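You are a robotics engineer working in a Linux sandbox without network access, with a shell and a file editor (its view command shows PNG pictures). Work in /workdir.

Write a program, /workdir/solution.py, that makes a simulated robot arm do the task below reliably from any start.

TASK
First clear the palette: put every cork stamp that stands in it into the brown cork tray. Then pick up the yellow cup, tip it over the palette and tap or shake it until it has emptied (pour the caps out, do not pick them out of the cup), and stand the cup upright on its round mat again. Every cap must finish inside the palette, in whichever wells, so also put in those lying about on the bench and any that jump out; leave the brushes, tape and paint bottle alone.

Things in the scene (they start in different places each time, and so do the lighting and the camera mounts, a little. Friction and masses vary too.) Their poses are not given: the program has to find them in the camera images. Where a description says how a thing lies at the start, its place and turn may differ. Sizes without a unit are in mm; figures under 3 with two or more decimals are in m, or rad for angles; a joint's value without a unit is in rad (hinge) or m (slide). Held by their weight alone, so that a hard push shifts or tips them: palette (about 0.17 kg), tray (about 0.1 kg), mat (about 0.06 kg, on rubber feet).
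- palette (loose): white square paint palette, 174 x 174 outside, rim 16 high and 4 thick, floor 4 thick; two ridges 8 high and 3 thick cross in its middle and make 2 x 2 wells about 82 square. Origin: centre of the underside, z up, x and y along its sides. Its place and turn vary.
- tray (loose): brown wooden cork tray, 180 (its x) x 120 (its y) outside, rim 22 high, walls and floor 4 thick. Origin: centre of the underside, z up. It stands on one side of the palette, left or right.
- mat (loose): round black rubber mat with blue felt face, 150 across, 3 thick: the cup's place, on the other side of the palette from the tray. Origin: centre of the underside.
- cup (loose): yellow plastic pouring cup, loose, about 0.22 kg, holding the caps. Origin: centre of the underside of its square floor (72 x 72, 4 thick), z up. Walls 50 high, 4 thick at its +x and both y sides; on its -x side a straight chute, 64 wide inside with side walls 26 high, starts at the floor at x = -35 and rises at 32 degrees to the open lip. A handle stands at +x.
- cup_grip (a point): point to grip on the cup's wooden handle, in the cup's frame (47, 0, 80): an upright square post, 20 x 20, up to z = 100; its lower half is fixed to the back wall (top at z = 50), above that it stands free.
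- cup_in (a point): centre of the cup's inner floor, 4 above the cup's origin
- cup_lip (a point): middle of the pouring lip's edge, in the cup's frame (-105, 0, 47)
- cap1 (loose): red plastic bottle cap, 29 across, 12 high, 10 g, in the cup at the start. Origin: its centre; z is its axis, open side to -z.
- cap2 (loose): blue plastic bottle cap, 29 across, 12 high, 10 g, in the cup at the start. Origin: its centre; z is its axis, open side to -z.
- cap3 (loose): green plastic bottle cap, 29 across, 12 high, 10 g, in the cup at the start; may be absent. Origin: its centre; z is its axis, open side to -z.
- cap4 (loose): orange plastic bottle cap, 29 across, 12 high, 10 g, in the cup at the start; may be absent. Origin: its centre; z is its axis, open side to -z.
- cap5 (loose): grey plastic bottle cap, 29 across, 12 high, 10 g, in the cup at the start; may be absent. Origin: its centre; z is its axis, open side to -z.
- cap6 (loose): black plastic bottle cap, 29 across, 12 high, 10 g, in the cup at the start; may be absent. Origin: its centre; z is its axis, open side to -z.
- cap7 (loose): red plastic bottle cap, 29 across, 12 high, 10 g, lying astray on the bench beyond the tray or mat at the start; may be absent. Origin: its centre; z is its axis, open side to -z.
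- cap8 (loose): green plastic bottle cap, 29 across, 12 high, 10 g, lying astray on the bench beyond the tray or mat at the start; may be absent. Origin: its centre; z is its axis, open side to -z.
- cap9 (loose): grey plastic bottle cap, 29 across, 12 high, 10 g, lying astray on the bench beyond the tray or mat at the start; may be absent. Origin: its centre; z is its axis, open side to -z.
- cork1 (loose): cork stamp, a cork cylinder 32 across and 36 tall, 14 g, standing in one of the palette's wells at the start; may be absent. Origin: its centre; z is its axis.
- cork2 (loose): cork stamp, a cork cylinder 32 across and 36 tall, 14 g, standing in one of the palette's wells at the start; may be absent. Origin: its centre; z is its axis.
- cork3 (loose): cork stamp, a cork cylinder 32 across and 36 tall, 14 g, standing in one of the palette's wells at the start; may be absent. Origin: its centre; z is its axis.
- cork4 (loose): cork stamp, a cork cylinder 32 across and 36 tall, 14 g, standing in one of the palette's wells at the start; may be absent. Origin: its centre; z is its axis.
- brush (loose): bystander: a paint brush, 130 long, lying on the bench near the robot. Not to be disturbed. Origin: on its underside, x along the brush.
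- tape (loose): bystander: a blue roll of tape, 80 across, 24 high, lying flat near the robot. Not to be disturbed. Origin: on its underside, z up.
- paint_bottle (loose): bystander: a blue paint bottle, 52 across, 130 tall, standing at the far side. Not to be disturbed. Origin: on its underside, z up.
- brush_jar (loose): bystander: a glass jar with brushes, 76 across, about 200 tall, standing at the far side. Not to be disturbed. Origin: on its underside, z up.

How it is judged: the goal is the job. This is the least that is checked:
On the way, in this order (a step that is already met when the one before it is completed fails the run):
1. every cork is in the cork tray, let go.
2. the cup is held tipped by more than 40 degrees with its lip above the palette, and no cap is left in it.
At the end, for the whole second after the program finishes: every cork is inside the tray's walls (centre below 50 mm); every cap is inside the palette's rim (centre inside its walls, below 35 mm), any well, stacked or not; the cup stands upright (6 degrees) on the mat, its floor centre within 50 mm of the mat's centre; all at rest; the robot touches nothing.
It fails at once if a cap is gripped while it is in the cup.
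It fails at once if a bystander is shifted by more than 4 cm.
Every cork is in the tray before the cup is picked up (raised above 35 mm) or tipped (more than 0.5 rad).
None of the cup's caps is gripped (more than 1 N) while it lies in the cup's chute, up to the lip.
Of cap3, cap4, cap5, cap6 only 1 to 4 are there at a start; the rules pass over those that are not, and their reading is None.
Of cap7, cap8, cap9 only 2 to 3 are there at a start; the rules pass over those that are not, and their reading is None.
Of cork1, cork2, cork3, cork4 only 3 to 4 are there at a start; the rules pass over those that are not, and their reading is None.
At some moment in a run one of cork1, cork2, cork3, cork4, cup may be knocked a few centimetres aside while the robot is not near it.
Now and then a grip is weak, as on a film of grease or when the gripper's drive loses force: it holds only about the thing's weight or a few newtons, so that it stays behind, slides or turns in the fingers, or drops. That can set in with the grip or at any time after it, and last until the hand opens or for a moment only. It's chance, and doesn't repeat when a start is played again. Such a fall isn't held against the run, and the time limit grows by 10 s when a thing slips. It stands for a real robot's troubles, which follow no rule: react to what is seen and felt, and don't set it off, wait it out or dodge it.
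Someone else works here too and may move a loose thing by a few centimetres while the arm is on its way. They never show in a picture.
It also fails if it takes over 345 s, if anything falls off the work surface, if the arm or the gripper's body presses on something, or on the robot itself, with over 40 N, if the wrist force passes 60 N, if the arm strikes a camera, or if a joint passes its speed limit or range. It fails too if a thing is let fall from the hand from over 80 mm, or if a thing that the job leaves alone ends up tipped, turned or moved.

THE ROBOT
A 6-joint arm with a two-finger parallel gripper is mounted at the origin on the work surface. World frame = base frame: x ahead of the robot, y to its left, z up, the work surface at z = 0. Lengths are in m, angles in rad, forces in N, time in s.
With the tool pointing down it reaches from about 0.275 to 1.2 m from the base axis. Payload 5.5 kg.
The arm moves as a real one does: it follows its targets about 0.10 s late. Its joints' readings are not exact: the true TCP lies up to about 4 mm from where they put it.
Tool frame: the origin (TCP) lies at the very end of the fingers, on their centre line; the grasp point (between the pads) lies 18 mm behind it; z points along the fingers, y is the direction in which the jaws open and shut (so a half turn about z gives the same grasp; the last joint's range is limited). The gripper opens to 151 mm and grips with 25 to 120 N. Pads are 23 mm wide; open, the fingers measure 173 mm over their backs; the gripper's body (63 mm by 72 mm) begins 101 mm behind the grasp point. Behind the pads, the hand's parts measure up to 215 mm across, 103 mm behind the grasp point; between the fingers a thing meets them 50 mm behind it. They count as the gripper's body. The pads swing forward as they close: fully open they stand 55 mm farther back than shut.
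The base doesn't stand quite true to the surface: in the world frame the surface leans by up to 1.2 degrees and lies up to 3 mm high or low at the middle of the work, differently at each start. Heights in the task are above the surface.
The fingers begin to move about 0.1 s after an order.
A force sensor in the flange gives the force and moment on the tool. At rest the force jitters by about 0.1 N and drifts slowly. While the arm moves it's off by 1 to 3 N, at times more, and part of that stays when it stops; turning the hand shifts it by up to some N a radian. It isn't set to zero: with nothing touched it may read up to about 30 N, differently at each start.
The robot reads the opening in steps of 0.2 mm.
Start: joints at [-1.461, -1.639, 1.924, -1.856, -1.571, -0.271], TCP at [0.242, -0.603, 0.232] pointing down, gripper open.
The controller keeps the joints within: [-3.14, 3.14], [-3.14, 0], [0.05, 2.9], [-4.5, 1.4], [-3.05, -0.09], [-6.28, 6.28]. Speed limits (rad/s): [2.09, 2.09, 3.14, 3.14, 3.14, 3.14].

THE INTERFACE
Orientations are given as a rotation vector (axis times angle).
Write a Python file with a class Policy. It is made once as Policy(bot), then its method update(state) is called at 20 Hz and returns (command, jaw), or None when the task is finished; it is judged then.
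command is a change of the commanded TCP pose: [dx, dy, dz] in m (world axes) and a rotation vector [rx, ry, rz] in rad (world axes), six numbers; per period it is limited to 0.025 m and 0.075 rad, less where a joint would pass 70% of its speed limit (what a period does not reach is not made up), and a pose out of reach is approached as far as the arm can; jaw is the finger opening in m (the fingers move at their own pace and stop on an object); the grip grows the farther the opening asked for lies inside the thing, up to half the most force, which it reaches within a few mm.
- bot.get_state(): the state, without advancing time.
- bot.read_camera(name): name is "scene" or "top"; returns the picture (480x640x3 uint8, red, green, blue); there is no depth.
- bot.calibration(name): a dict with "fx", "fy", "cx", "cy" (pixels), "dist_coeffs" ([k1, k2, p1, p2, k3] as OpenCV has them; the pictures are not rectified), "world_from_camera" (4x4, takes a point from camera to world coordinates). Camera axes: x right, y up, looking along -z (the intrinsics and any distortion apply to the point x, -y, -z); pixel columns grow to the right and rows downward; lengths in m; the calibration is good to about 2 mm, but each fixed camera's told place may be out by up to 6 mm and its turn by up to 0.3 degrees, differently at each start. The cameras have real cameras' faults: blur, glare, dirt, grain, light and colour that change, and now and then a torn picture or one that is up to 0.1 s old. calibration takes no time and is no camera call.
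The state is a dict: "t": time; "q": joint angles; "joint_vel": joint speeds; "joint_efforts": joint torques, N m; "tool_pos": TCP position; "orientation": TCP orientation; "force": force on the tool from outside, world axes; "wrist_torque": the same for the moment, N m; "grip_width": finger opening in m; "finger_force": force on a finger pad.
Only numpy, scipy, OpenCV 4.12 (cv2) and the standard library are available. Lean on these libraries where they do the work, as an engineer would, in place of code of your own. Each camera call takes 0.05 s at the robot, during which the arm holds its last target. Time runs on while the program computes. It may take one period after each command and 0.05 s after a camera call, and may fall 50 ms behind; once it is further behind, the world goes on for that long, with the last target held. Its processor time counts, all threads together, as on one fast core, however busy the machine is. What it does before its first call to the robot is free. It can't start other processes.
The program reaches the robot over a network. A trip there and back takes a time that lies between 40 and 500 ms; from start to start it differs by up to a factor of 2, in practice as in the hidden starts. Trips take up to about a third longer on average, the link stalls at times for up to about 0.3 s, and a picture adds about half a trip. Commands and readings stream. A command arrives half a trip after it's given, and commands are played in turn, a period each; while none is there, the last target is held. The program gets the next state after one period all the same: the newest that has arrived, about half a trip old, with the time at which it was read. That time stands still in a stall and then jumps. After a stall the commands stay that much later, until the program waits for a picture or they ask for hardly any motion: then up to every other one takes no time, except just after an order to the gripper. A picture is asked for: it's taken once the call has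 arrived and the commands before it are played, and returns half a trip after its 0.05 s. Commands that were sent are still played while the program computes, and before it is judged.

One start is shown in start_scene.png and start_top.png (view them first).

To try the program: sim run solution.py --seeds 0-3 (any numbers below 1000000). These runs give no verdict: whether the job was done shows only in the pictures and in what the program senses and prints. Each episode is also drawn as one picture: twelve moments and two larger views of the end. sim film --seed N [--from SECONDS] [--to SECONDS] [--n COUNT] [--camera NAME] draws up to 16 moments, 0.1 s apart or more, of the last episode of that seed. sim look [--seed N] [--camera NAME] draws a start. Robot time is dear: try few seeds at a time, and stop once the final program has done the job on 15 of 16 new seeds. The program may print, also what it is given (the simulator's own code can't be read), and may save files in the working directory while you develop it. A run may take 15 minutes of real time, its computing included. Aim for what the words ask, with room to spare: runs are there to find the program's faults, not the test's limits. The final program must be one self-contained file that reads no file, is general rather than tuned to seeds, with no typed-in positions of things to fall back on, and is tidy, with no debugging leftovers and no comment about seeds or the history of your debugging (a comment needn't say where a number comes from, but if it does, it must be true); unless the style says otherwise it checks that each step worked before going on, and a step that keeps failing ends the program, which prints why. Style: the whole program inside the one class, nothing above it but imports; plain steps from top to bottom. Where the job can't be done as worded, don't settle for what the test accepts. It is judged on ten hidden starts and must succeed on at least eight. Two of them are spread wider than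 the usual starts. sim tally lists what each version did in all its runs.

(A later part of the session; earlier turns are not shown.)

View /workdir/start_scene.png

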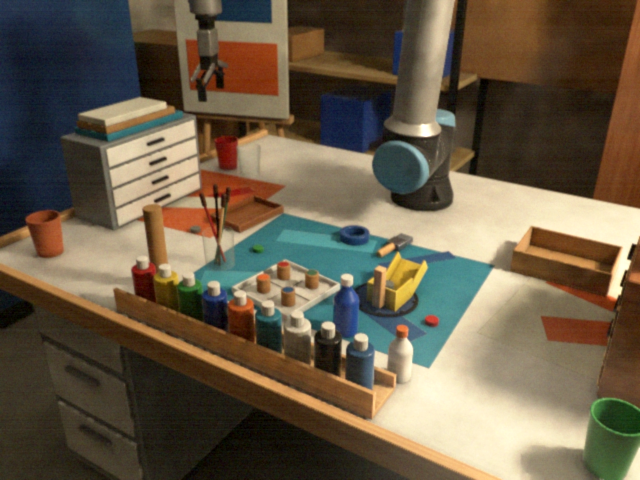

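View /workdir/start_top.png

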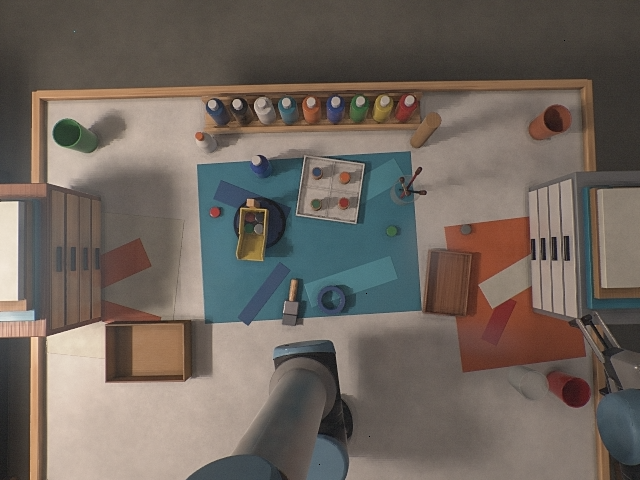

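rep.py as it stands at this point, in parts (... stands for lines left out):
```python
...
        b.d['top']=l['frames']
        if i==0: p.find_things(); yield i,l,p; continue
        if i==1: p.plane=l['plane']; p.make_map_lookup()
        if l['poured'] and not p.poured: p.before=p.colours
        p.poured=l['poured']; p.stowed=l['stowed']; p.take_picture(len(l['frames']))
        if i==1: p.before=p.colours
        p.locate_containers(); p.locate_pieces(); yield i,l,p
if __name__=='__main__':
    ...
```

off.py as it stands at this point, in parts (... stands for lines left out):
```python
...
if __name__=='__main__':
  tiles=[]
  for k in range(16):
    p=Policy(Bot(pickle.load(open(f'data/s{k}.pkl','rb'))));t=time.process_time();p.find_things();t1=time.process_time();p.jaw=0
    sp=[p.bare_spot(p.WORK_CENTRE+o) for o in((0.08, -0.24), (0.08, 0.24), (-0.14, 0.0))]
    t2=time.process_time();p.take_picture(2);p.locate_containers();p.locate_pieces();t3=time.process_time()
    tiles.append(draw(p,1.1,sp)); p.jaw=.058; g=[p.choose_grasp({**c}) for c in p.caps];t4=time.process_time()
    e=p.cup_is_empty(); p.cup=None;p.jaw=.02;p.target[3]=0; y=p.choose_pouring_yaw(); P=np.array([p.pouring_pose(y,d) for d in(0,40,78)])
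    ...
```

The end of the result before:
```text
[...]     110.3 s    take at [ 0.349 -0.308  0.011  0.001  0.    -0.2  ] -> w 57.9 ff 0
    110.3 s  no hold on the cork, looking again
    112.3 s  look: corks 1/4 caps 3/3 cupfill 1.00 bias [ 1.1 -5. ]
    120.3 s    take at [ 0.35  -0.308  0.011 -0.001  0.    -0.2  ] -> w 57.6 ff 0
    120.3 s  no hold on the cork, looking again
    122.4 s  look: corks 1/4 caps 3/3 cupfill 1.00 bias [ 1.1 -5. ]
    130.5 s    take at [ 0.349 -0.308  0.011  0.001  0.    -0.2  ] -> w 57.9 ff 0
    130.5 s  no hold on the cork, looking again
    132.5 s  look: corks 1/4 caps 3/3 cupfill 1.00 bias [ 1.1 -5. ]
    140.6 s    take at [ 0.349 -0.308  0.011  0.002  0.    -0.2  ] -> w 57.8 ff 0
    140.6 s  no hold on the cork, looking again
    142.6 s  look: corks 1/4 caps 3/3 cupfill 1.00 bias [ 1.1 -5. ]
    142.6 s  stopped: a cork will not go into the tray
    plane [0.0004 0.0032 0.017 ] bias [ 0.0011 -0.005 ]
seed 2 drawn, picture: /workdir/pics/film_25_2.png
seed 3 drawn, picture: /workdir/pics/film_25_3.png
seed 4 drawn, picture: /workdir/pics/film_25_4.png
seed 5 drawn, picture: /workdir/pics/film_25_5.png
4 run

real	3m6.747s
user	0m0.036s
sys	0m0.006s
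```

```bash
cd /workdir; python3 rep.py 443033 3 4 5 7 | cut -c1-150; cp pics/a.png pics/b.png;  python3 rep.py 446376 2 3 4 7; python3 pl.py 446376 66.9 69.5 3; python3 pl.py 443033 113.7 116 3; for i in 443033 446376; do python3 pk.py $i; done
```

View /workdir/pics/a.png

View /workdir/pics/b.png

```text
0 0.1 cup [0.521 0.389 0.885] mat [0.518 0.393] tray [ 0.369 -0.395 -0.224] pal [ 0.498  0.015 -0.206] 3 2
1 25.2 cup [0.52  0.386 0.885] mat [0.517 0.39 ] tray [ 0.371 -0.386 -0.221] pal [ 0.498  0.015 -0.205] 3 2
2 39.8 cup [0.52  0.386 0.884] mat [0.517 0.39 ] tray [ 0.388 -0.396 -0.22 ] pal [ 0.498  0.014 -0.204] 3 2
3 52.6 cup [0.493 0.425 0.84 ] mat [0.487 0.426] tray [ 0.388 -0.396 -0.219] pal [ 0.499  0.014 -0.205] 4 2
4 66.2 cup [0.493 0.425 0.84 ] mat [0.487 0.426] tray [ 0.384 -0.395 -0.228] pal [ 0.499  0.014 -0.208] 4 2
5 94.6 cup [0.489 0.429 0.838] mat [0.489 0.428] tray [ 0.384 -0.395 -0.23 ] pal [ 0.499  0.014 -0.208] 3 6
6 107.2 cup [0.488 0.428 0.828] mat [0.489 0.428] tray [ 0.384 -0.395 -0.23 ] pal [ 0.499  0.014 -0.207] 4 6
7 119.7 cup [0.488 0.428 0.826] mat [0.489 0.428] tray [ 0.384 -0.395 -0.229] pal [ 0.499  0.014 -0.207] 3 6
8 132.9 cup [0.488 0.428 0.83 ] mat [0.489 0.428] tray [ 0.384 -0.395 -0.229] pal [ 0.499  0.014 -0.207] 3 6
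0 0.1 cup [ 0.355 -0.378 -0.56 ] mat [ 0.338 -0.379] tray [ 0.443  0.264 -0.239] pal [ 0.653 -0.06  -0.114] 4 3
1 28.9 cup [ 0.355 -0.379 -0.561] mat [ 0.338 -0.38 ] tray [ 0.444  0.262 -0.24 ] pal [ 0.653 -0.06  -0.112] 4 3
2 44.4 cup [ 0.355 -0.379 -0.558] mat [ 0.338 -0.381] tray [ 0.444  0.262 -0.241] pal [ 0.653 -0.06  -0.11 ] 5 3
3 59.1 cup [ 0.365 -0.402 -0.649] mat [ 0.347 -0.401] tray [ 0.444  0.262 -0.241] pal [ 0.653 -0.06  -0.108] 6 3
4 72.6 cup [ 0.364 -0.402 -0.65 ] mat [ 0.347 -0.4  ] tray [ 0.444  0.262 -0.241] pal [ 0.654 -0.061 -0.11 ] 6 3
5 87.2 cup [ 0.364 -0.402 -0.65 ] mat [ 0.347 -0.4  ] tray [ 0.442  0.244 -0.386] pal [ 0.654 -0.061 -0.111] 5 3
6 102.0 cup [ 0.364 -0.402 -0.65 ] mat [ 0.347 -0.4  ] tray [ 0.442  0.243 -0.383] pal [ 0.654 -0.061 -0.113] 4 3
7 112.3 cup [ 0.364 -0.402 -0.648] mat [ 0.347 -0.401] tray [ 0.442  0.244 -0.384] pal [ 0.654 -0.061 -0.112] 4 3
8 122.4 cup [ 0.364 -0.402 -0.648] mat [ 0.347 -0.401] tray [ 0.442  0.244 -0.384] pal [ 0.654 -0.061 -0.113] 4 3
9 132.5 cup [ 0.364 -0.402 -0.648] mat [ 0.347 -0.401] tray [ 0.442  0.243 -0.383] pal [ 0.654 -0.061 -0.113] 4 3
10 142.6 cup [ 0.364 -0.402 -0.648] mat [ 0.347 -0.401] tray [ 0.442  0.243 -0.383] pal [ 0.654 -0.061 -0.113] 4 3
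66.90 z19.5 cz19.4 tip0 F(2.0 -17.2 -2.8) ff0.0 w57.9 j21.0 T(-1.08 -0.23)
67.07 z19.4 cz19.4 tip0 F(2.0 -17.4 -2.8) ff0.0 w38.3 j21.0 T(-1.07 -0.22)
67.21 z20.0 cz19.4 tip0 F(-0.6 -17.1 6.5) ff59.9 w27.7 j21.0 T(-0.88 0.65)
67.41 z19.6 cz20.0 tip0 F(1.7 -17.8 -2.6) ff14.3 w30.3 j21.0 T(-1.11 -0.21)
67.57 z19.4 cz30.2 tip0 F(2.3 -17.7 -2.2) ff1.8 w31.7 j21.0 T(-1.13 -0.25)
67.71 z19.4 cz48.9 tip0 F(2.3 -17.7 -2.2) ff1.7 w31.7 j21.0 T(-1.13 -0.25)
67.87 z21.1 cz56.2 tip0 F(2.2 -17.4 -4.0) ff1.7 w31.7 j21.0 T(-1.11 -0.24)
68.02 z33.3 cz56.4 tip0 F(2.4 -18.4 -4.1) ff1.5 w31.7 j21.0 T(-1.22 -0.31)
68.16 z49.5 cz56.4 tip0 F(3.4 -19.6 -2.3) ff0.0 w23.3 j21.0 T(-1.38 -0.45)
68.30 z56.0 cz56.4 tip0 F(2.6 -18.3 -1.4) ff0.0 w21.0 j21.0 T(-1.22 -0.31)
68.45 z56.5 cz56.4 tip0 F(2.2 -17.5 -3.8) ff0.0 w21.0 j21.0 T(-1.14 -0.19)
68.61 z56.4 cz56.4 tip0 F(1.1 -17.1 -3.3) ff0.0 w21.0 j21.0 T(-1.13 -0.21)
68.77 z56.5 cz56.4 tip0 F(1.7 -17.6 -2.2) ff0.0 w21.0 j21.0 T(-1.14 -0.21)
68.90 z56.4 cz56.4 tip0 F(2.6 -17.6 -1.0) ff0.0 w21.0 j21.0 T(-1.11 -0.16)
69.06 z56.4 cz52.4 tip0 F(1.9 -17.1 -3.4) ff0.0 w21.0 j21.0 T(-1.10 -0.16)
69.21 z56.4 cz45.1 tip0 F(0.8 -16.6 -3.7) ff0.0 w21.0 j21.0 T(-1.12 -0.17)
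69.37 z56.0 cz43.4 tip0 F(1.9 -16.9 -2.3) ff0.0 w21.0 j44.7 T(-1.03 -0.09)
113.72 z4.0 cz4.0 tip0 F(-3.0 -3.7 -18.4) ff0.0 w57.9 j18.0 T(-0.13 0.65)
113.86 z3.9 cz4.0 tip0 F(-2.7 -3.7 -18.4) ff0.0 w39.7 j18.0 T(-0.13 0.64)
114.04 z4.7 cz4.0 tip0 F(-3.7 -4.2 -9.7) ff61.1 w23.1 j18.0 T(-0.09 0.36)
114.28 z4.1 cz4.5 tip0 F(-2.8 -4.6 -18.3) ff3.9 w28.4 j18.0 T(-0.11 0.68)
114.42 z4.0 cz14.7 tip0 F(-2.8 -4.7 -18.2) ff0.4 w28.9 j18.0 T(-0.14 0.64)
114.56 z4.4 cz35.1 tip0 F(-2.9 -4.8 -18.9) ff0.4 w28.9 j18.0 T(-0.12 0.68)
114.73 z14.2 cz44.5 tip0 F(-3.5 -4.6 -19.8) ff0.0 w20.1 j18.0 T(-0.11 0.74)
114.88 z30.3 cz45.0 tip0 F(-1.8 -4.4 -17.9) ff0.0 w18.0 j18.0 T(-0.18 0.43)
115.03 z43.0 cz45.0 tip0 F(-0.9 -4.5 -17.1) ff0.0 w18.0 j18.0 T(-0.23 0.39)
115.17 z45.0 cz45.0 tip0 F(-3.2 -5.2 -18.7) ff0.0 w18.0 j18.0 T(-0.30 0.57)
115.33 z45.0 cz45.0 tip0 F(-2.1 -5.1 -18.1) ff0.0 w18.0 j18.0 T(-0.42 0.52)
115.47 z45.0 cz45.0 tip0 F(-1.1 -5.0 -17.8) ff0.0 w18.0 j18.0 T(-0.51 0.42)
115.61 z45.0 cz45.0 tip0 F(-1.8 -6.5 -18.0) ff0.0 w18.0 j18.0 T(-0.58 0.32)
115.61 z45.0 cz45.0 tip0 F(-1.8 -6.5 -18.0) ff0.0 w18.0 j18.0 T(-0.58 0.32)
115.92 z44.9 cz45.0 tip0 F(-2.4 -4.6 -17.7) ff0.0 w18.0 j18.0 T(-0.59 0.25)
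t12.7 F15 [ 0.6   -0.24  -0.001] w0.0
t23.5 F25 [ 0.4  -0.11 -0.  ] w0.0
t46.8 F26 [0.544 0.038 0.02 ] w28.7
t59.4 F19 [0.456 0.064 0.02 ] w28.0
t74.3 F29 [0.524 0.46  0.06 ] w19.4
t90.2 F14 [0.519 0.461 0.06 ] w19.4
t15.4 F16 [ 0.6   -0.26  -0.002] w0.0
t20.7 F17 [0.6   0.24  0.006] w0.0
t27.0 F26 [ 0.38 -0.01 -0.  ] w0.0
t80.8 F15 [ 0.694 -0.026  0.02 ] w28.0
```

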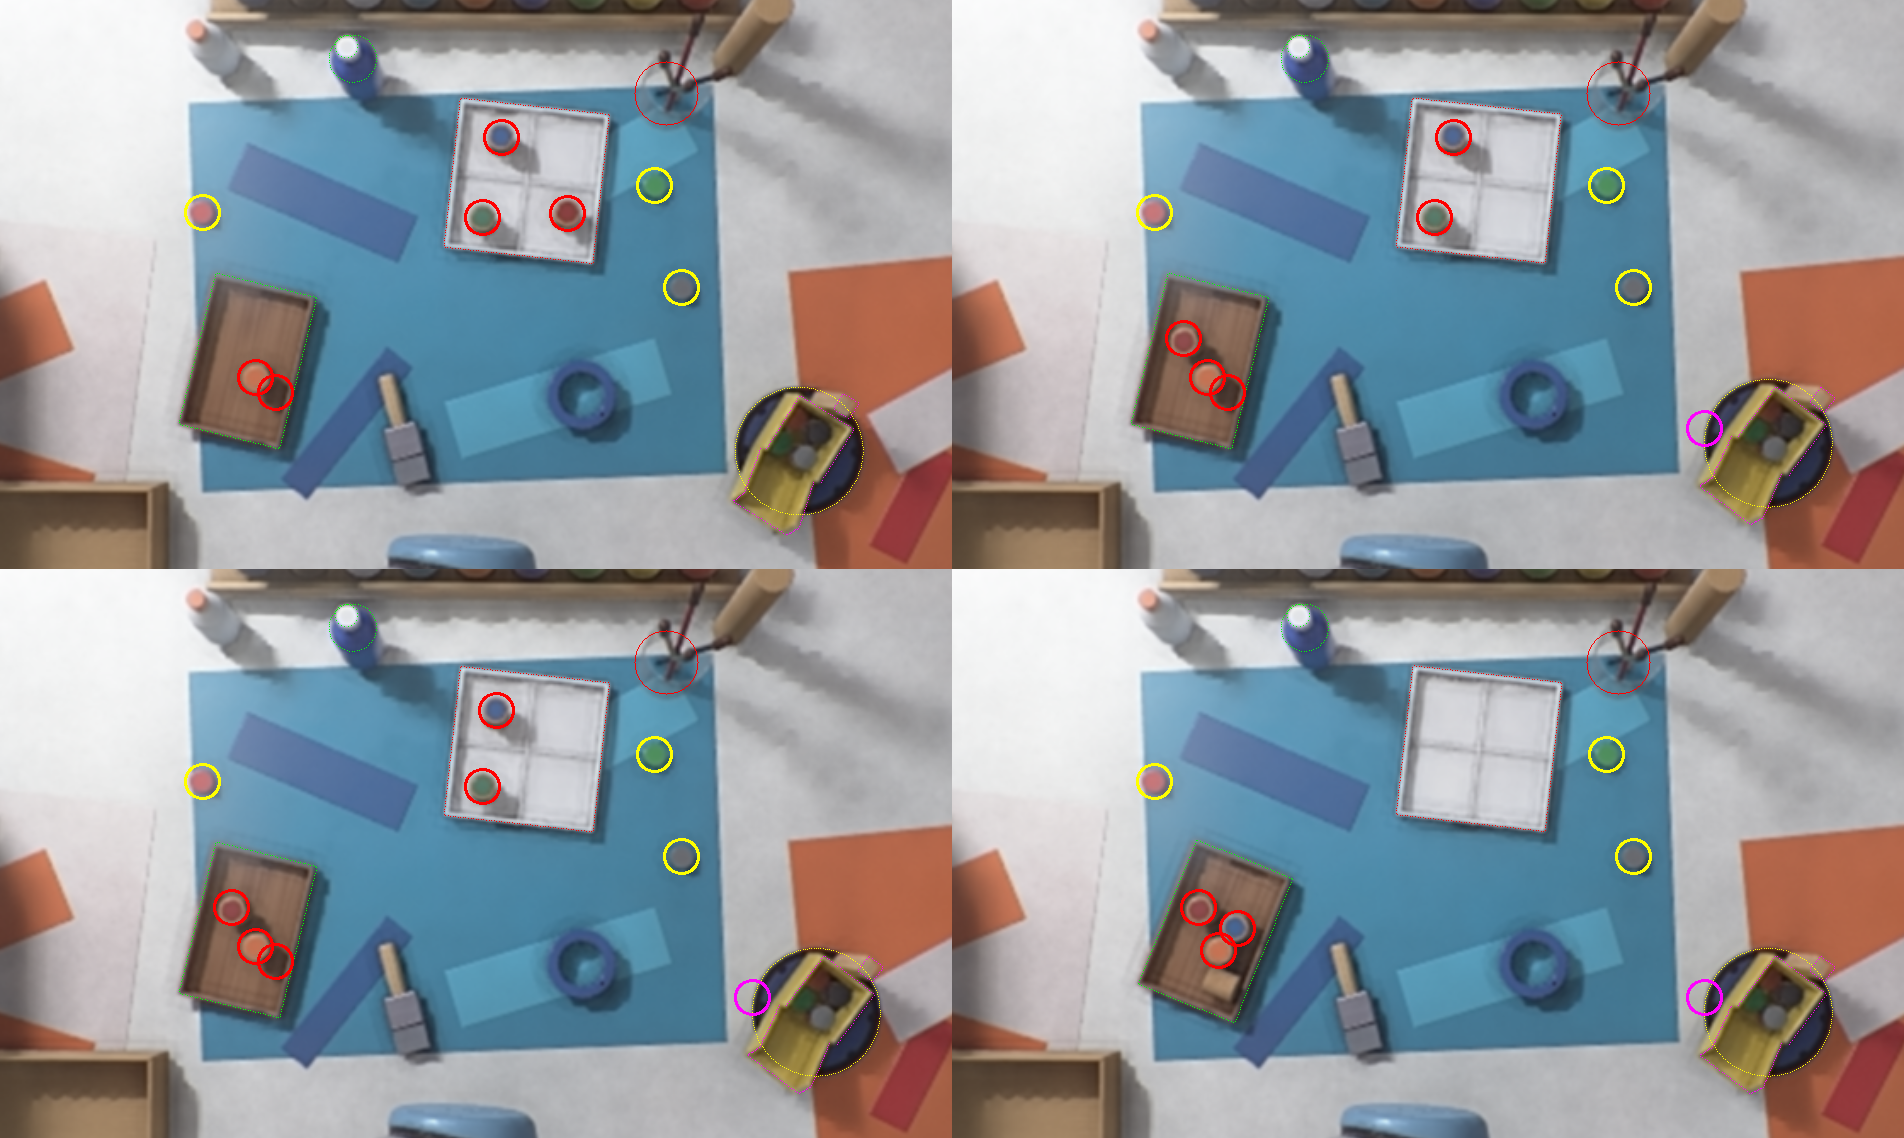

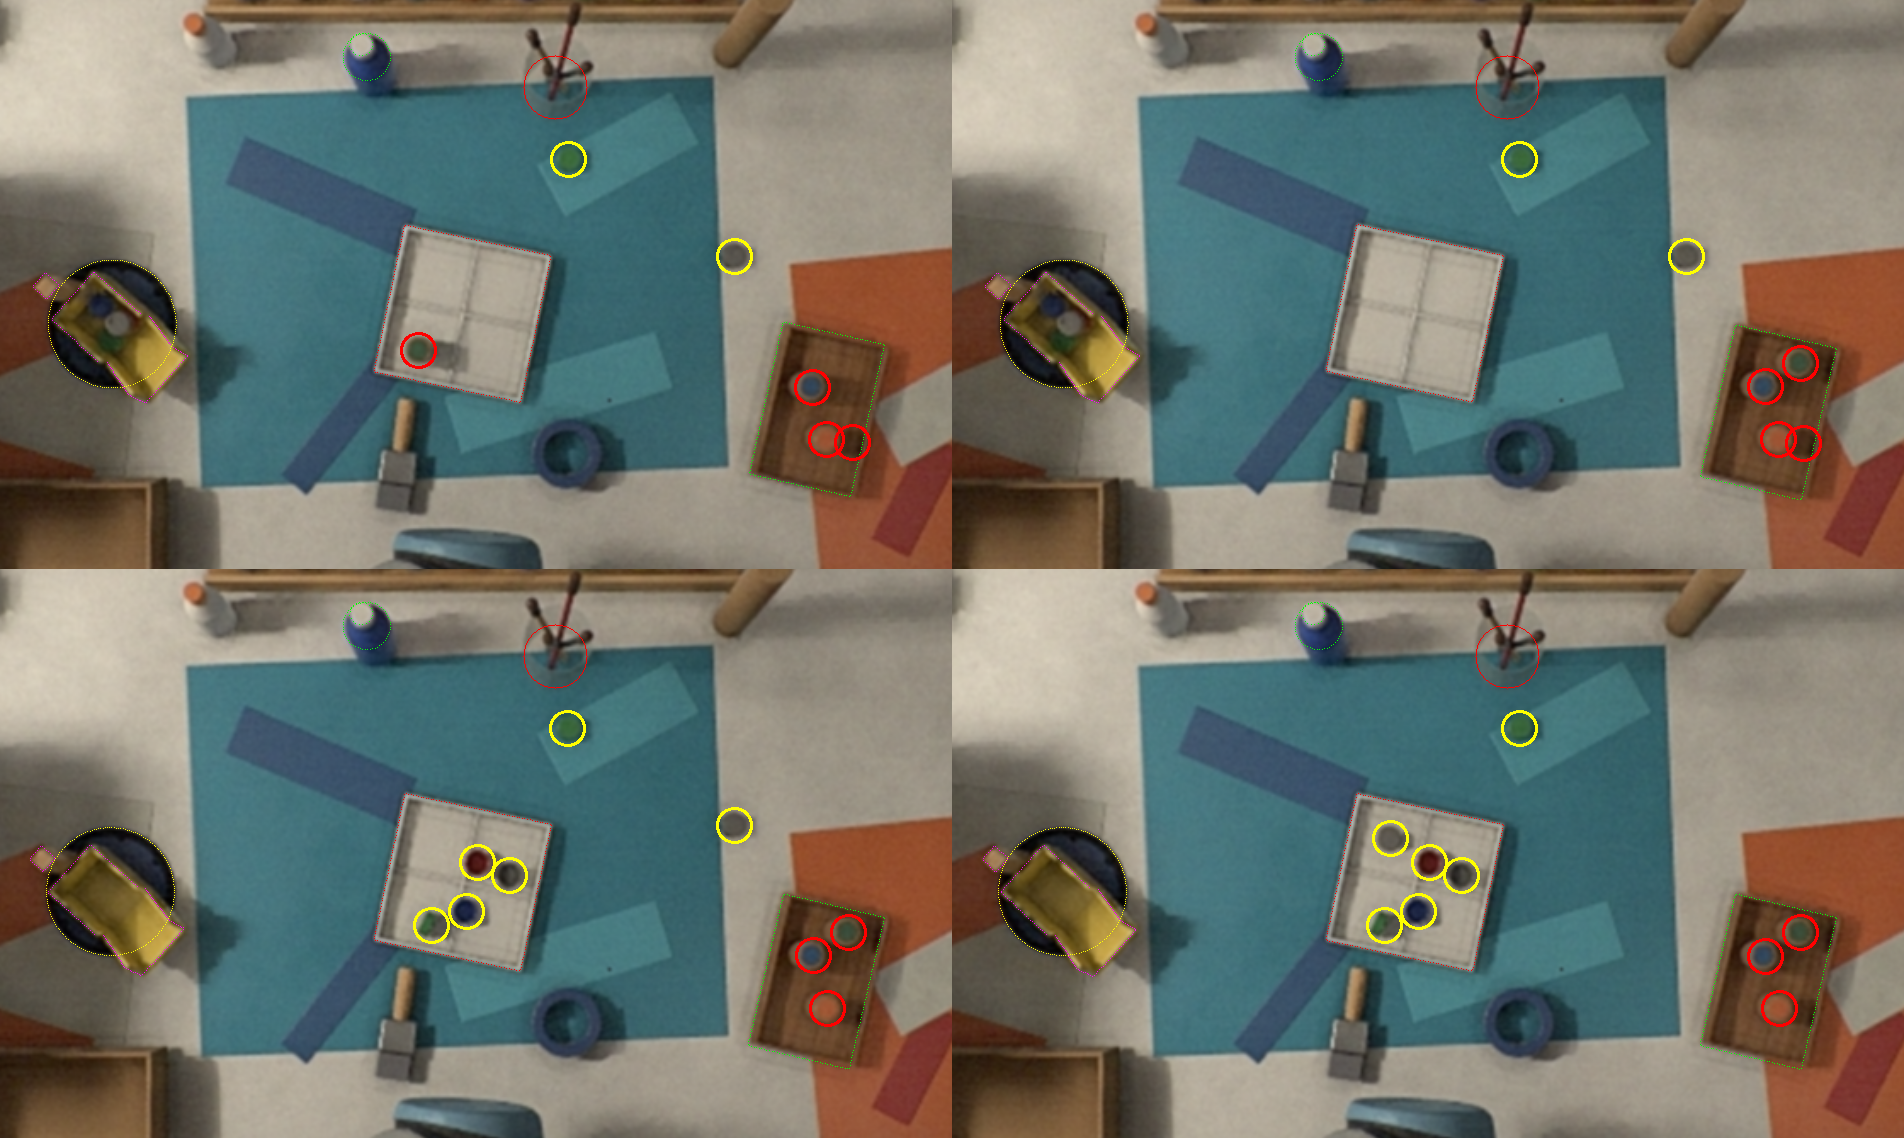

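```bash
cd /workdir; python3 - <<'E'
s=open('solution.py').read()
def R(a,b):
    global s
    assert s.count(a)==1,a
    s=s.replace(a,b)
def B(a,b,new):
    global s
    i=s.index(a);j=s.index(b,i); s=s[:i]+new+s[j:]
R("""    LEAD = 0.0007  # contact is stiff: a probing target never leads the arm by more than this
""","""    # Readings come late, so force is bounded by how far the target may lead the arm:
    HARD_LEAD = 0.0007  # where bare fingertips may meet something rigid
    SOFT_LEAD = 0.0022  # where whatever is met can give way
""")
R("        self.poured = False\n","        self.corks_cleared = self.poured = False\n")
B("    def job(self):","    def measure_bench",'''    def job(self):
        self.find_things()
        yield from self.measure_bench()
        yield from self.look(first=True)
        for _ in range(3):
            yield from self.clear_corks()
            yield from self.empty_cup()
            yield from self.gather_caps()
            yield from self.look()
            if (not self.corks_to_move() and not self.caps_to_move()
                    and self.cup_on_mat() and self.cup_is_empty()):
                self.report(f"done: {len(self.corks)} corks seen in the tray, "
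                            f"{len(self.caps)} caps seen in the palette, cup on its mat")
                return
        raise RuntimeError("things do not stay where they are put")

''')
R("self.creep(expected - doubt - 0.004)","self.creep(expected - doubt - 0.004, self.HARD_LEAD)")
B("    def clear_corks","    def choose_grasp",'''    def clear_corks(self):
        for _ in range(10):
            if not self.corks_to_move() and not self.corks_cleared:
                yield from self.look()
            if not self.corks_to_move():
                break
            yield from self.shift(min(self.corks_to_move(), key=self.missed))
        if self.corks_to_move():
            raise RuntimeError("a cork will not go into the tray")
        if not self.corks_cleared:
            self.corks_cleared = True
            self.stowed += [self.local(self.tray, cork["at"]) for cork in self.corks]
            self.before = self.colours, self.edges

    def empty_cup(self):
        """Pour until the cup is seen empty, and leave it standing on the mat."""
        for _ in range(7):
            emptied = self.poured and self.cup_is_empty()
            if emptied and self.cup_on_mat():
                return
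            level = self.cup_is_level()
            if (yield from self.take_cup(level)):
                if level and not emptied:
                    yield from self.pour()
                yield from self.stand_cup(level)
            yield from self.look()
        raise RuntimeError("the cup will not empty or will not stand on its mat")

    def gather_caps(self):
        for _ in range(14):
            if not self.caps_to_move():
                return
            cap = min(self.caps_to_move(), key=self.missed)
            if self.missed(cap) >= 4:
                break
            yield from self.shift(cap)
        raise RuntimeError("a cap will not go into the palette")

    # ---------------------------------------------------------------- corks and caps

    def corks_to_move(self):
        return [cork for cork in self.corks if not self.in_tray(cork["at"])]

    def caps_to_move(self):
        return [cap for cap in self.caps if not self.inside(self.palette, cap["at"], 0.079)]

    def missed(self, piece):
        return sum(np.linalg.norm(piece["at"] - at) < 0.015 for at in self.misses)

    def shift(self, piece):
        """Carry one cork to the tray or one cap to the palette, then look at the result."""
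        self.corks = [other for other in self.corks if other is not piece]
        self.caps = [other for other in self.caps if other is not piece]
        self.jaw = 0.058
        grasp = self.choose_grasp(piece)
        width = yield from self.take(grasp, piece["top"], piece["width"], self.PIECE_GIVE)
        if width is None:
            self.report(f"no hold on the {piece['kind']}, looking again")
            self.misses.append(piece["at"])
            yield from self.look()
            return
        is_cork = width > (self.CORK_WIDTH + self.CAP_WIDTH) / 2 - 0.0005
        load = np.array([[0, 0, piece["base"] - grasp[2] + 0.012, 0.016]])
        for last_try in (False, True):
            drop = self.choose_drop(is_cork, grasp, grasp[2] - piece["base"])
            hover = drop + [0, 0, 0.021 if is_cork else 0.012, 0, 0, 0]
            yield from self.travel(hover, load, speed=0.25)
            clear = self.holding() and (yield from self.lower(drop[2], self.PIECE_GIVE)) is None
            if clear or last_try or not self.holding():
                break
            self.report("something is in the way, looking again")
            self.jaw = width - 0.011
            yield from self.look(load=load)
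        delivered = self.holding()
        self.report(f"{'cork' if is_cork else 'cap'} {'delivered' if delivered else 'slipped out'}")
        yield from self.release(width + 0.013)
        if delivered and is_cork:
            self.stowed.append(self.local(self.tray, drop[:2]))
        tray = self.tray
        yield from self.look()
        if clear and delivered and is_cork and piece["yaw"] is None:
            if np.linalg.norm(self.tray[:2] - tray[:2]) < 0.004:
                self.learn_bias(grasp, drop)

''')
B("        merit = (np.minimum(room, 0.014)","        grasp = poses[merit",'''        # Jaws along the tray make a quarter turn before the drop; a retry turns them anew.
        liked = self.tray[2] + np.pi / 3 * self.missed(piece)
        merit = (np.minimum(room, 0.014) - 0.006 * clutter - 0.015 * abs(poses[:, 5])
                 - 0.0005 * abs(poses[:, 3]) + 0.002 * np.cos(2 * (poses[:, 3] - liked)))
''')
B("    def choose_drop","    def clutter_under",'''    def choose_drop(self, is_cork, grasp, hang):
        """A free place in the tray, where the corks go in a zigzag, or in a palette well."""
        if is_cork:
            place, height, turns = self.tray, self.FLOOR + hang + 0.002, (-1, 1)
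            spots = np.array([[18, 14], [-18, -14], [54, -14], [-54, 14], [54, 14], [-54, -14]]) / 1000
            dislike = 0.0005 * np.arange(len(spots))
        else:
            place, height, turns = self.palette, 0.017 + hang, (-1, 0, 1, 2)
            spots = np.mgrid[-56:57:8, -56:57:8].reshape(2, -1).T / 1000
            dislike = 0.2 * np.linalg.norm(abs(spots) - 0.04, axis=1)
        poses = np.array([[*at, height, place[2] + np.pi / 2 * turn, 0, grasp[5]]
                          for turn in turns for at in self.placed(place, spots)])
        room = self.clearance(poses - [0, 0, 0.012 * (not is_cork), 0, 0, 0], jaw=0.045)
        others = [other["at"] for other in self.corks + self.caps]
        for at in others + [self.placed(self.tray, spot) for spot in self.stowed]:
            room = np.minimum(room, np.linalg.norm(poses[:, :2] - at, axis=1) - 0.032)
        merit = np.minimum(room, 0.004) - np.tile(dislike, len(turns))
        merit -= 0.0002 * abs(poses[:, 3] - grasp[3])
        if not is_cork:
            merit -= 0.004 * self.clutter_under_fingers(poses, 0.028)
        return poses[merit.argmax()]

''')
R('''    def hand_for_cup(''','''    def cup_is_level(self):
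        """False if the cup may be resting on the palette or the tray, as after a slip."""
        corners = self.placed(self.cup, 0.036 * np.array([[1, 1], [1, -1], [-1, 1], [-1, -1], [1.6, 0]]))
        return not (self.inside(self.palette, corners, 0.087) | self.in_tray(corners, 0)).any()

    def hand_for_cup(''')
B("    def take_cup","    def pouring_pose",'''    def take_cup(self, level):
        """Grip the handle front and back, so that the cup's weight cannot swivel it."""
        self.jaw = 0.056 if level else 0.075
        base = self.MAT_HEIGHT if level else 0.02
        grasp = self.hand_for_cup(np.zeros(3), [*self.cup[:2], base], self.cup[2])
        if (yield from self.take(grasp, base + self.POST_HEIGHT, self.POST_WIDTH, self.POST_GIVE)) is None:
            self.report("no hold on the cup, looking again")
            return False
        if self.cup_on_mat() or not self.poured and level:
            self.stand_yaw = self.cup[2]
        self.cup = None
        return True

''')
B("    def pour(self)","    # ---------------------------------------------------------------- gripping",'''    def pour(self):
        yaw = self.choose_pouring_yaw()
        approach = self.route(self.pouring_pose(yaw, 0, height=0.035), self.cup_balls, speed=0.2)
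        if not (yield from self.carry(approach)):
            return
        tipping = [self.pouring_pose(yaw, degrees) for degrees in range(10, 46, 5)]
        # Tip on slowly while shaking, and draw the lip back and up from the caps already out.
        shares = np.linspace(0, 1, 131)
        shaking = np.array([self.pouring_pose(yaw, 45 + 35 * min(1.25 * share, 1),
                                              0.022 + 0.016 * share, 0.025 + 0.012 * share ** 3)
                            for share in shares])
        shake = 0.004 * np.sin(2 * np.pi * np.arange(len(shares)) / 5)
        shaking[:, :2] += np.outer(shake, [np.cos(yaw), np.sin(yaw)])
        poses = np.vstack([self.trajectory(tipping, 0.15, 0.6), shaking, [shaking[-1]] * 12])
        if (yield from self.carry(poses)):
            self.poured = True
            self.report("cup tipped and shaken")
        if self.holding():
            righting = [self.pouring_pose(yaw, degrees, 0.038, 0.045)
                        for degrees in np.linspace(-np.degrees(self.pose[4]), 0, 8)]
            yield from self.follow(self.trajectory(righting, 0.2, 0.8), while_held=True)

    def carry(self, poses):
        """Follow the poses; False as soon as the grip weakens or the cup runs into something."""
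        usual = self.state["force"]
        for pose in poses:
            if self.state["finger_force"] < 20 or np.linalg.norm(self.state["force"] - usual) > 14:
                self.report("the cup is slipping or caught")
                return False
            usual = 0.95 * usual + 0.05 * self.state["force"]
            yield self.command(pose)
        return True

    def stand_cup(self, level):
        """Lower the cup onto the mat until it is felt to stand, and draw the hand off the handle."""
        stand = self.hand_for_cup(np.zeros(3), [*self.mat[:2], self.MAT_HEIGHT], self.stand_yaw)
        load = self.cup_balls - [0, 0, 0.0 if level else 0.02, 0]
        if self.holding():
            hover = stand + [0, 0, 0.02 if level else 0.035, 0, 0, 0]
            yield from self.follow(self.route(hover, load, speed=0.2), while_held=True)
        if self.holding():
            yield from self.lower(stand[2] - 0.001, self.POST_GIVE)
        self.report("cup set down" if self.holding() else "cup slipped out")
        yield from self.release(0.056)
        upwards = 0.06 * Rotation.from_euler("ZYX", self.pose[3:]).apply([0, 0, 1])
        clear = self.pose + np.r_[upwards, 0, 0, 0]
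        upright = np.r_[clear[:2], max(clear[2], 0.17), clear[3], 0, 0]
        yield from self.follow(self.trajectory([clear, upright]))

''')
R("""        if (yield from self.creep(max(level - 0.0015, grasp[2]))) is not None:
            return None
        yield from self.follow(self.trajectory([grasp], 0.06))
""","""        for depth, lead in ((max(level - 0.002, grasp[2]), self.HARD_LEAD), (grasp[2], self.SOFT_LEAD)):
            if (yield from self.creep(depth, lead)) is not None:
                return None
""")
R('''    def follow(self, poses):
        for pose in poses:
''','''    def follow(self, poses, while_held=False):
        for pose in poses:
            if while_held and not self.holding():
                return
''')
B("    def creep(","    def trajectory",'''    def creep(self, depth, lead):
        """Feel the way down to `depth`. Returns the height of a touch, or None without one."""
        yield from self.settle()
        rest, start = self.state["force"][2], self.state["t"]
        bare = self.state["finger_force"] < 0.1
        while self.state["t"] < start + 25:
            pose, height = self.pose, self.to_map(self.state["tool_pos"])[2]
            if self.state["force"][2] > rest + 4.0 or (bare and self.state["finger_force"] > 1.0):
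                yield self.command(np.r_[pose[:2], height + 0.002 * bare, pose[3:]])
                return height
            if height < depth + 0.0004:
                return None
            pose[2] = max(depth, min(pose[2], height - lead))
            yield self.command(pose)
        raise RuntimeError("the arm does not follow")

    def lower(self, height, give):
        """Feel the way down with the held thing in a light grip; returns as `creep` does."""
        excess = self.state["finger_force"] - self.LIGHT_GRIP
        if excess > 0:
            self.jaw = self.state["grip_width"] + give * excess - 0.0001
        return (yield from self.creep(height, self.SOFT_LEAD))

''')
R('''    def travel(self, goal, load=None, speed=0.35):
''','''    def travel(self, goal, load=None, speed=0.35):
        yield from self.follow(self.route(goal, load, speed))

    def route(self, goal, load, speed):
''')
R("yield from self.follow(max(routes, key=lambda route: route[0])[1])","return max(routes, key=lambda route: route[0])[1]")
R("        self.take_picture(2)\n","        self.take_picture()\n")
R("""0.08)
        self.before = self.colours
""","""0.08)
        self.before = self.colours, self.edges
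        self.stand_yaw = self.cup[2]
""")
R("""        if self.cup_on_mat() or not self.poured and level:
            self.stand_yaw = self.cup[2]
""","")
B("    def look(","    def locate_containers",'''    def look(self, first=False, load=None):
        yield from self.travel([*self.LOOK_POINT, 0, 0, 0], load)
        yield from self.follow([self.pose] * 2)
        try:
            self.take_picture()
            self.locate_containers()
        except RuntimeError:
            self.take_picture()
            self.locate_containers()
        if first:
            self.before = self.colours, self.edges
        self.locate_pieces()

''')
B("    def locate_pieces","    def hidden",'''    def locate_pieces(self):
        """Find corks and caps: round outlines, and patches of a colour that was not there."""
        change = self.colours - self.before[0]
        coarse = ndimage.median_filter(change[::8, ::8], (7, 7, 1))
        change = cv2.blur(change - cv2.resize(coarse, self.MAP_SHAPE[::-1]), (3, 3))
        stain = np.linalg.norm(self.chroma(change), axis=2)
        floor = self.inside(self.palette, self.grid, 0.081)
        stain[self.inside(self.palette, self.grid, 0.092)] = 0
        stain[floor] = np.linalg.norm(self.tints[floor], axis=1)
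        novelty = cv2.blur(stain + 0.3 * abs(change.mean(axis=2)), (7, 7))
        tinted = cv2.blur(stain, (9, 9))
        expect_cork = not self.corks_cleared
        self.corks, self.caps = [], []
        for at, roundness in self.find_discs():
            cell = self.cells(at, self.CAP_HEIGHT)
            seen = self.MAP_CORNER + self.CELL * cell
            plain = roundness > 0.56 and at[0] < self.WORK_CENTRE[0] + 0.26
            if self.inside(self.palette, at, 0.086):
                if self.sample(tinted, cell)[0] > 0.09 or roundness > 0.52:
                    self.add_upright(expect_cork, seen, plain)
            elif self.in_tray(at):
                spot = self.local(self.tray, self.raised(seen, 0.04))
                known = any(np.linalg.norm(spot - other) < 0.017 for other in self.stowed)
                if plain or (known and roundness > 0.42):
                    self.add_upright(known or expect_cork, seen, plain)
            elif not self.hidden(seen):
                new = (roundness > 0.42 and self.sample(novelty, cell)[0] > 0.12
                       and self.is_new(self.disc_outline, np.r_[at, 0]))
                if new or (plain and np.linalg.norm(self.raised(seen, 0.1) - self.jar) > 0.045):
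                    self.add_upright(new and expect_cork and self.corky(seen, 0.015), seen, plain)
        patches = stain > 0.16 if expect_cork else stain + 0.3 * abs(change.mean(axis=2)) > 0.25
        labels = ndimage.label(ndimage.binary_opening(patches, np.ones((4, 4))))[0]
        for label, box in enumerate(ndimage.find_objects(labels), 1):
            patch = self.grid[box][labels[box] == label]
            if 50 < len(patch) < 500:
                self.add_lying(patch.mean(axis=0))

    def is_new(self, outline, place):
        """True if the outline shows clearly better now than in the earlier picture."""
        then = self.agreement(outline, place, self.before[1]).mean()
        return self.agreement(outline, place).mean() > then + 0.17

    def corky(self, seen, radius):
        """True if the colour of cork shows on a good part of a circle about this spot."""
        angles = np.linspace(0, 2 * np.pi, 24, endpoint=False)
        circle = seen + radius * np.c_[np.cos(angles), np.sin(angles)]
        red, green, blue = self.sample(self.tints, self.cells(circle, 0)).T
        return np.mean((abs(red - green - 0.27) < 0.2) & (abs(green - blue - 0.3) < 0.22)) > 0.3

    def ground(self, at):
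        """The height of what a piece at this place rests on, or its fingers might come down on."""
        if self.inside(self.palette, at, 0.098) or self.in_tray(at):
            return self.FLOOR
        return self.MAT_HEIGHT * (np.linalg.norm(at - self.mat[:2]) < 0.11)

    def add_upright(self, is_cork, seen, sure):
        """Note a standing cork or a flat cap; `hold` is the height for the fingertips."""
        base = self.ground(seen)
        top = base + (self.CORK_HEIGHT if is_cork else self.CAP_HEIGHT)
        hold = base + (0.020 if is_cork else 0.003)
        self.add(is_cork, sure, at=self.raised(seen, top), seen=seen, yaw=None,
                 base=base, top=top, hold=hold)

    def add_lying(self, seen):
        """Note a patch of new colour as a cork or cap on its side, if it has such an outline."""
        if (self.hidden(seen) or self.in_tray(seen, 0.015)
                or (abs(seen - self.WORK_CENTRE) > self.WORK_REACH).any()
                or abs(np.linalg.norm(seen - self.mat[:2]) - 0.07) < 0.012):
            return
        in_palette = self.inside(self.palette, seen, 0.083)
        is_cork = self.corky(seen, 0.008) and not (in_palette and self.corks_cleared)
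        if not is_cork and (in_palette or not self.corks_cleared):
            return
        outline = self.lying_cork_outline if is_cork else self.edge_on_cap_outline
        place, score = self.match(outline, self.raised(seen, 0.016), 0.01,
                                  np.radians(np.arange(-90, 90, 10.0)))
        if score > 0.33 and (in_palette or self.is_new(outline, place)):
            base = self.ground(seen)
            self.add(is_cork, False, at=place[:2], seen=seen, yaw=place[2], base=base, hold=base + 0.011,
                     top=base + (self.CORK_WIDTH if is_cork else self.CAP_WIDTH))

    def add(self, is_cork, sure, **piece):
        """Keep a piece, unless it is one already noted or a doubtful one twice not found by hand."""
        if any(np.linalg.norm(piece["seen"] - other["seen"]) < 0.025 for other in self.corks + self.caps):
            return
        if sure or self.missed(piece) < 2 or (is_cork and self.inside(self.palette, piece["at"], 0.08)):
            piece.update(kind="cork" if is_cork else "cap",
                         width=self.CORK_WIDTH if is_cork else self.CAP_WIDTH)
            (self.corks if is_cork else self.caps).append(piece)

''')
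R("def hidden(self, seen, strict=False):","def hidden(self, seen):")
R("(self.jar, 0.04, (0, 0.1, 0.2) if strict else (0,))","(self.jar, 0.04, (0,))")
R("def take_picture(self, frames):","def take_picture(self):")
R('''np.mean([self.bot.read_camera("top") for _ in range(frames)], 0, dtype=np.float32)''','''np.float32(np.median([self.bot.read_camera("top") for _ in range(3)], axis=0))''')
R('''    def agreement(self, outline, place):
        cells, expected = self.drawn(outline, place)
        return (self.sample(self.edges, cells)''','''    def agreement(self, outline, place, edges=None):
        cells, expected = self.drawn(outline, place)
        return (self.sample(self.edges if edges is None else edges, cells)''')
R("best first: position, score, weakest quarter's score.","best first; the score rewards having no weak quarter.")
R("(found[:2], score, quarters.min())","(found[:2], score + 0.4 * quarters.min())")
open('solution.py','w').write(s)
r=open('rep.py').read()
r=r.replace("if l['poured'] and not p.poured: p.before=p.colours","if l.get('corks_cleared',l['poured']) and not p.corks_cleared: p.before=p.colours,p.edges; p.corks_cleared=True").replace("len(l['frames'])","").replace("if i==1: p.before=p.colours","if i==1: p.before=p.colours,p.edges")
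open('rep.py','w').write(r)
t=open('tail.py').read().replace("'poured')","'poured','corks_cleared')");open('tail.py','w').write(t)
E
sed -i 's/p.take_picture(2)/p.take_picture()/' off.py
cat > marg.py <<'E'
from rep import *
import glob
for k in range(16):
    p=Policy(Bot(pickle.load(open(f'data/s{k}.pkl','rb'))));p.find_things()
    d=[(a,r) for a,r in p.find_discs() if not p.hidden(p.MAP_CORNER+p.CELL*p.cells(a,.012)) and a[0]<.78]
    print(k,len(p.corks),len(p.caps),'pal',[round(float(r),2) for a,r in d if p.inside(p.palette,a,.086)][:6],'bench',[round(float(r),2) for a,r in d if not p.inside(p.palette,a,.086)][:5],'cup',p.agreement(p.cup_outline,p.cup).mean().round(2))
for f in glob.glob('logs/*.pkl'):
    print(f,[(len(p.corks_to_move()),len(p.corks),len(p.caps_to_move()),len(p.caps)) for i,l,p in replay(f[5:-4])])
E
python3 marg.py
```

```text
0 3 2 pal [0.85, 0.72, 0.6, 0.41, 0.37] bench [0.96, 0.95, 0.47, 0.34, 0.32] cup 0.55
1 4 2 pal [0.86, 0.79, 0.57, 0.56, 0.35] bench [0.97, 0.89, 0.43, 0.36, 0.35] cup 0.48
2 3 2 pal [0.81, 0.75, 0.73, 0.39, 0.35] bench [0.8, 0.71, 0.41, 0.4, 0.39] cup 0.49
3 3 2 pal [0.89, 0.82, 0.8, 0.3, 0.29] bench [0.89, 0.62, 0.37, 0.37, 0.33] cup 0.55
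4 3 3 pal [0.81, 0.8, 0.79, 0.25] bench [0.92, 0.84, 0.78, 0.42, 0.33] cup 0.5
5 4 3 pal [0.84, 0.8, 0.79, 0.73, 0.38, 0.37] bench [0.89, 0.88, 0.73, 0.48, 0.44] cup 0.45
6 3 3 pal [0.81, 0.8, 0.74] bench [0.94, 0.93, 0.86, 0.39, 0.35] cup 0.48
7 3 2 pal [0.85, 0.85, 0.76, 0.49, 0.44, 0.33] bench [0.78, 0.64, 0.45, 0.38, 0.35] cup 0.54
8 3 3 pal [0.89, 0.88, 0.83, 0.34, 0.28] bench [0.97, 0.95, 0.81, 0.44, 0.35] cup 0.54
9 4 3 pal [0.78, 0.78, 0.73, 0.68, 0.4, 0.4] bench [0.94, 0.9, 0.88, 0.42, 0.42] cup 0.52
10 4 2 pal [0.88, 0.83, 0.7, 0.56, 0.34, 0.28] bench [0.94, 0.88, 0.52, 0.34, 0.33] cup 0.56
11 3 3 pal [0.79, 0.76, 0.68] bench [0.96, 0.89, 0.73, 0.42, 0.37] cup 0.47
12 4 2 pal [0.83, 0.8, 0.79, 0.72, 0.39, 0.35] bench [0.88, 0.76, 0.45, 0.44, 0.38] cup 0.51
13 3 3 pal [0.83, 0.82, 0.8, 0.32, 0.31] bench [0.92, 0.84, 0.68, 0.49, 0.32] cup 0.51
14 3 3 pal [0.86, 0.81, 0.65, 0.39, 0.32] bench [0.95, 0.86, 0.73, 0.47, 0.43] cup 0.49
15 4 3 pal [0.87, 0.86, 0.85, 0.75, 0.36, 0.35] bench [0.96, 0.89, 0.84, 0.44, 0.35] cup 0.42
logs/456456.pkl [(4, 4, 2, 2), (4, 4, 2, 2), (3, 4, 2, 2), (2, 4, 2, 2), (1, 4, 2, 2), (0, 3, 2, 2), (0, 3, 2, 5), (0, 3, 1, 5), (0, 3, 0, 5)]
logs/451618.pkl [(3, 3, 3, 3), (3, 3, 3, 3), (2, 3, 3, 3), (1, 3, 3, 3), (0, 3, 3, 3), (0, 3, 3, 6), (0, 3, 2, 6), (0, 3, 1, 6), (0, 3, 0, 6)]
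logs/443033.pkl [(3, 3, 2, 2), (3, 3, 2, 2), (2, 3, 2, 2), (1, 3, 2, 2), (0, 3, 2, 2), (0, 3, 2, 6), (0, 4, 1, 6), (0, 3, 1, 6), (0, 3, 0, 6)]
logs/435811.pkl [(3, 3, 2, 2), (3, 3, 2, 2), (2, 3, 2, 2), (1, 3, 2, 2), (0, 3, 2, 2), (0, 3, 2, 6), (0, 3, 1, 6), (0, 3, 0, 6)]
logs/446376.pkl [(4, 4, 3, 3), (4, 4, 3, 3), (3, 4, 3, 3), (2, 4, 3, 3), (2, 4, 3, 3), (1, 4, 3, 3), (0, 3, 3, 3), (0, 3, 3, 3), (0, 3, 3, 3), (0, 3, 3, 3), (0, 3, 3, 3)]
```

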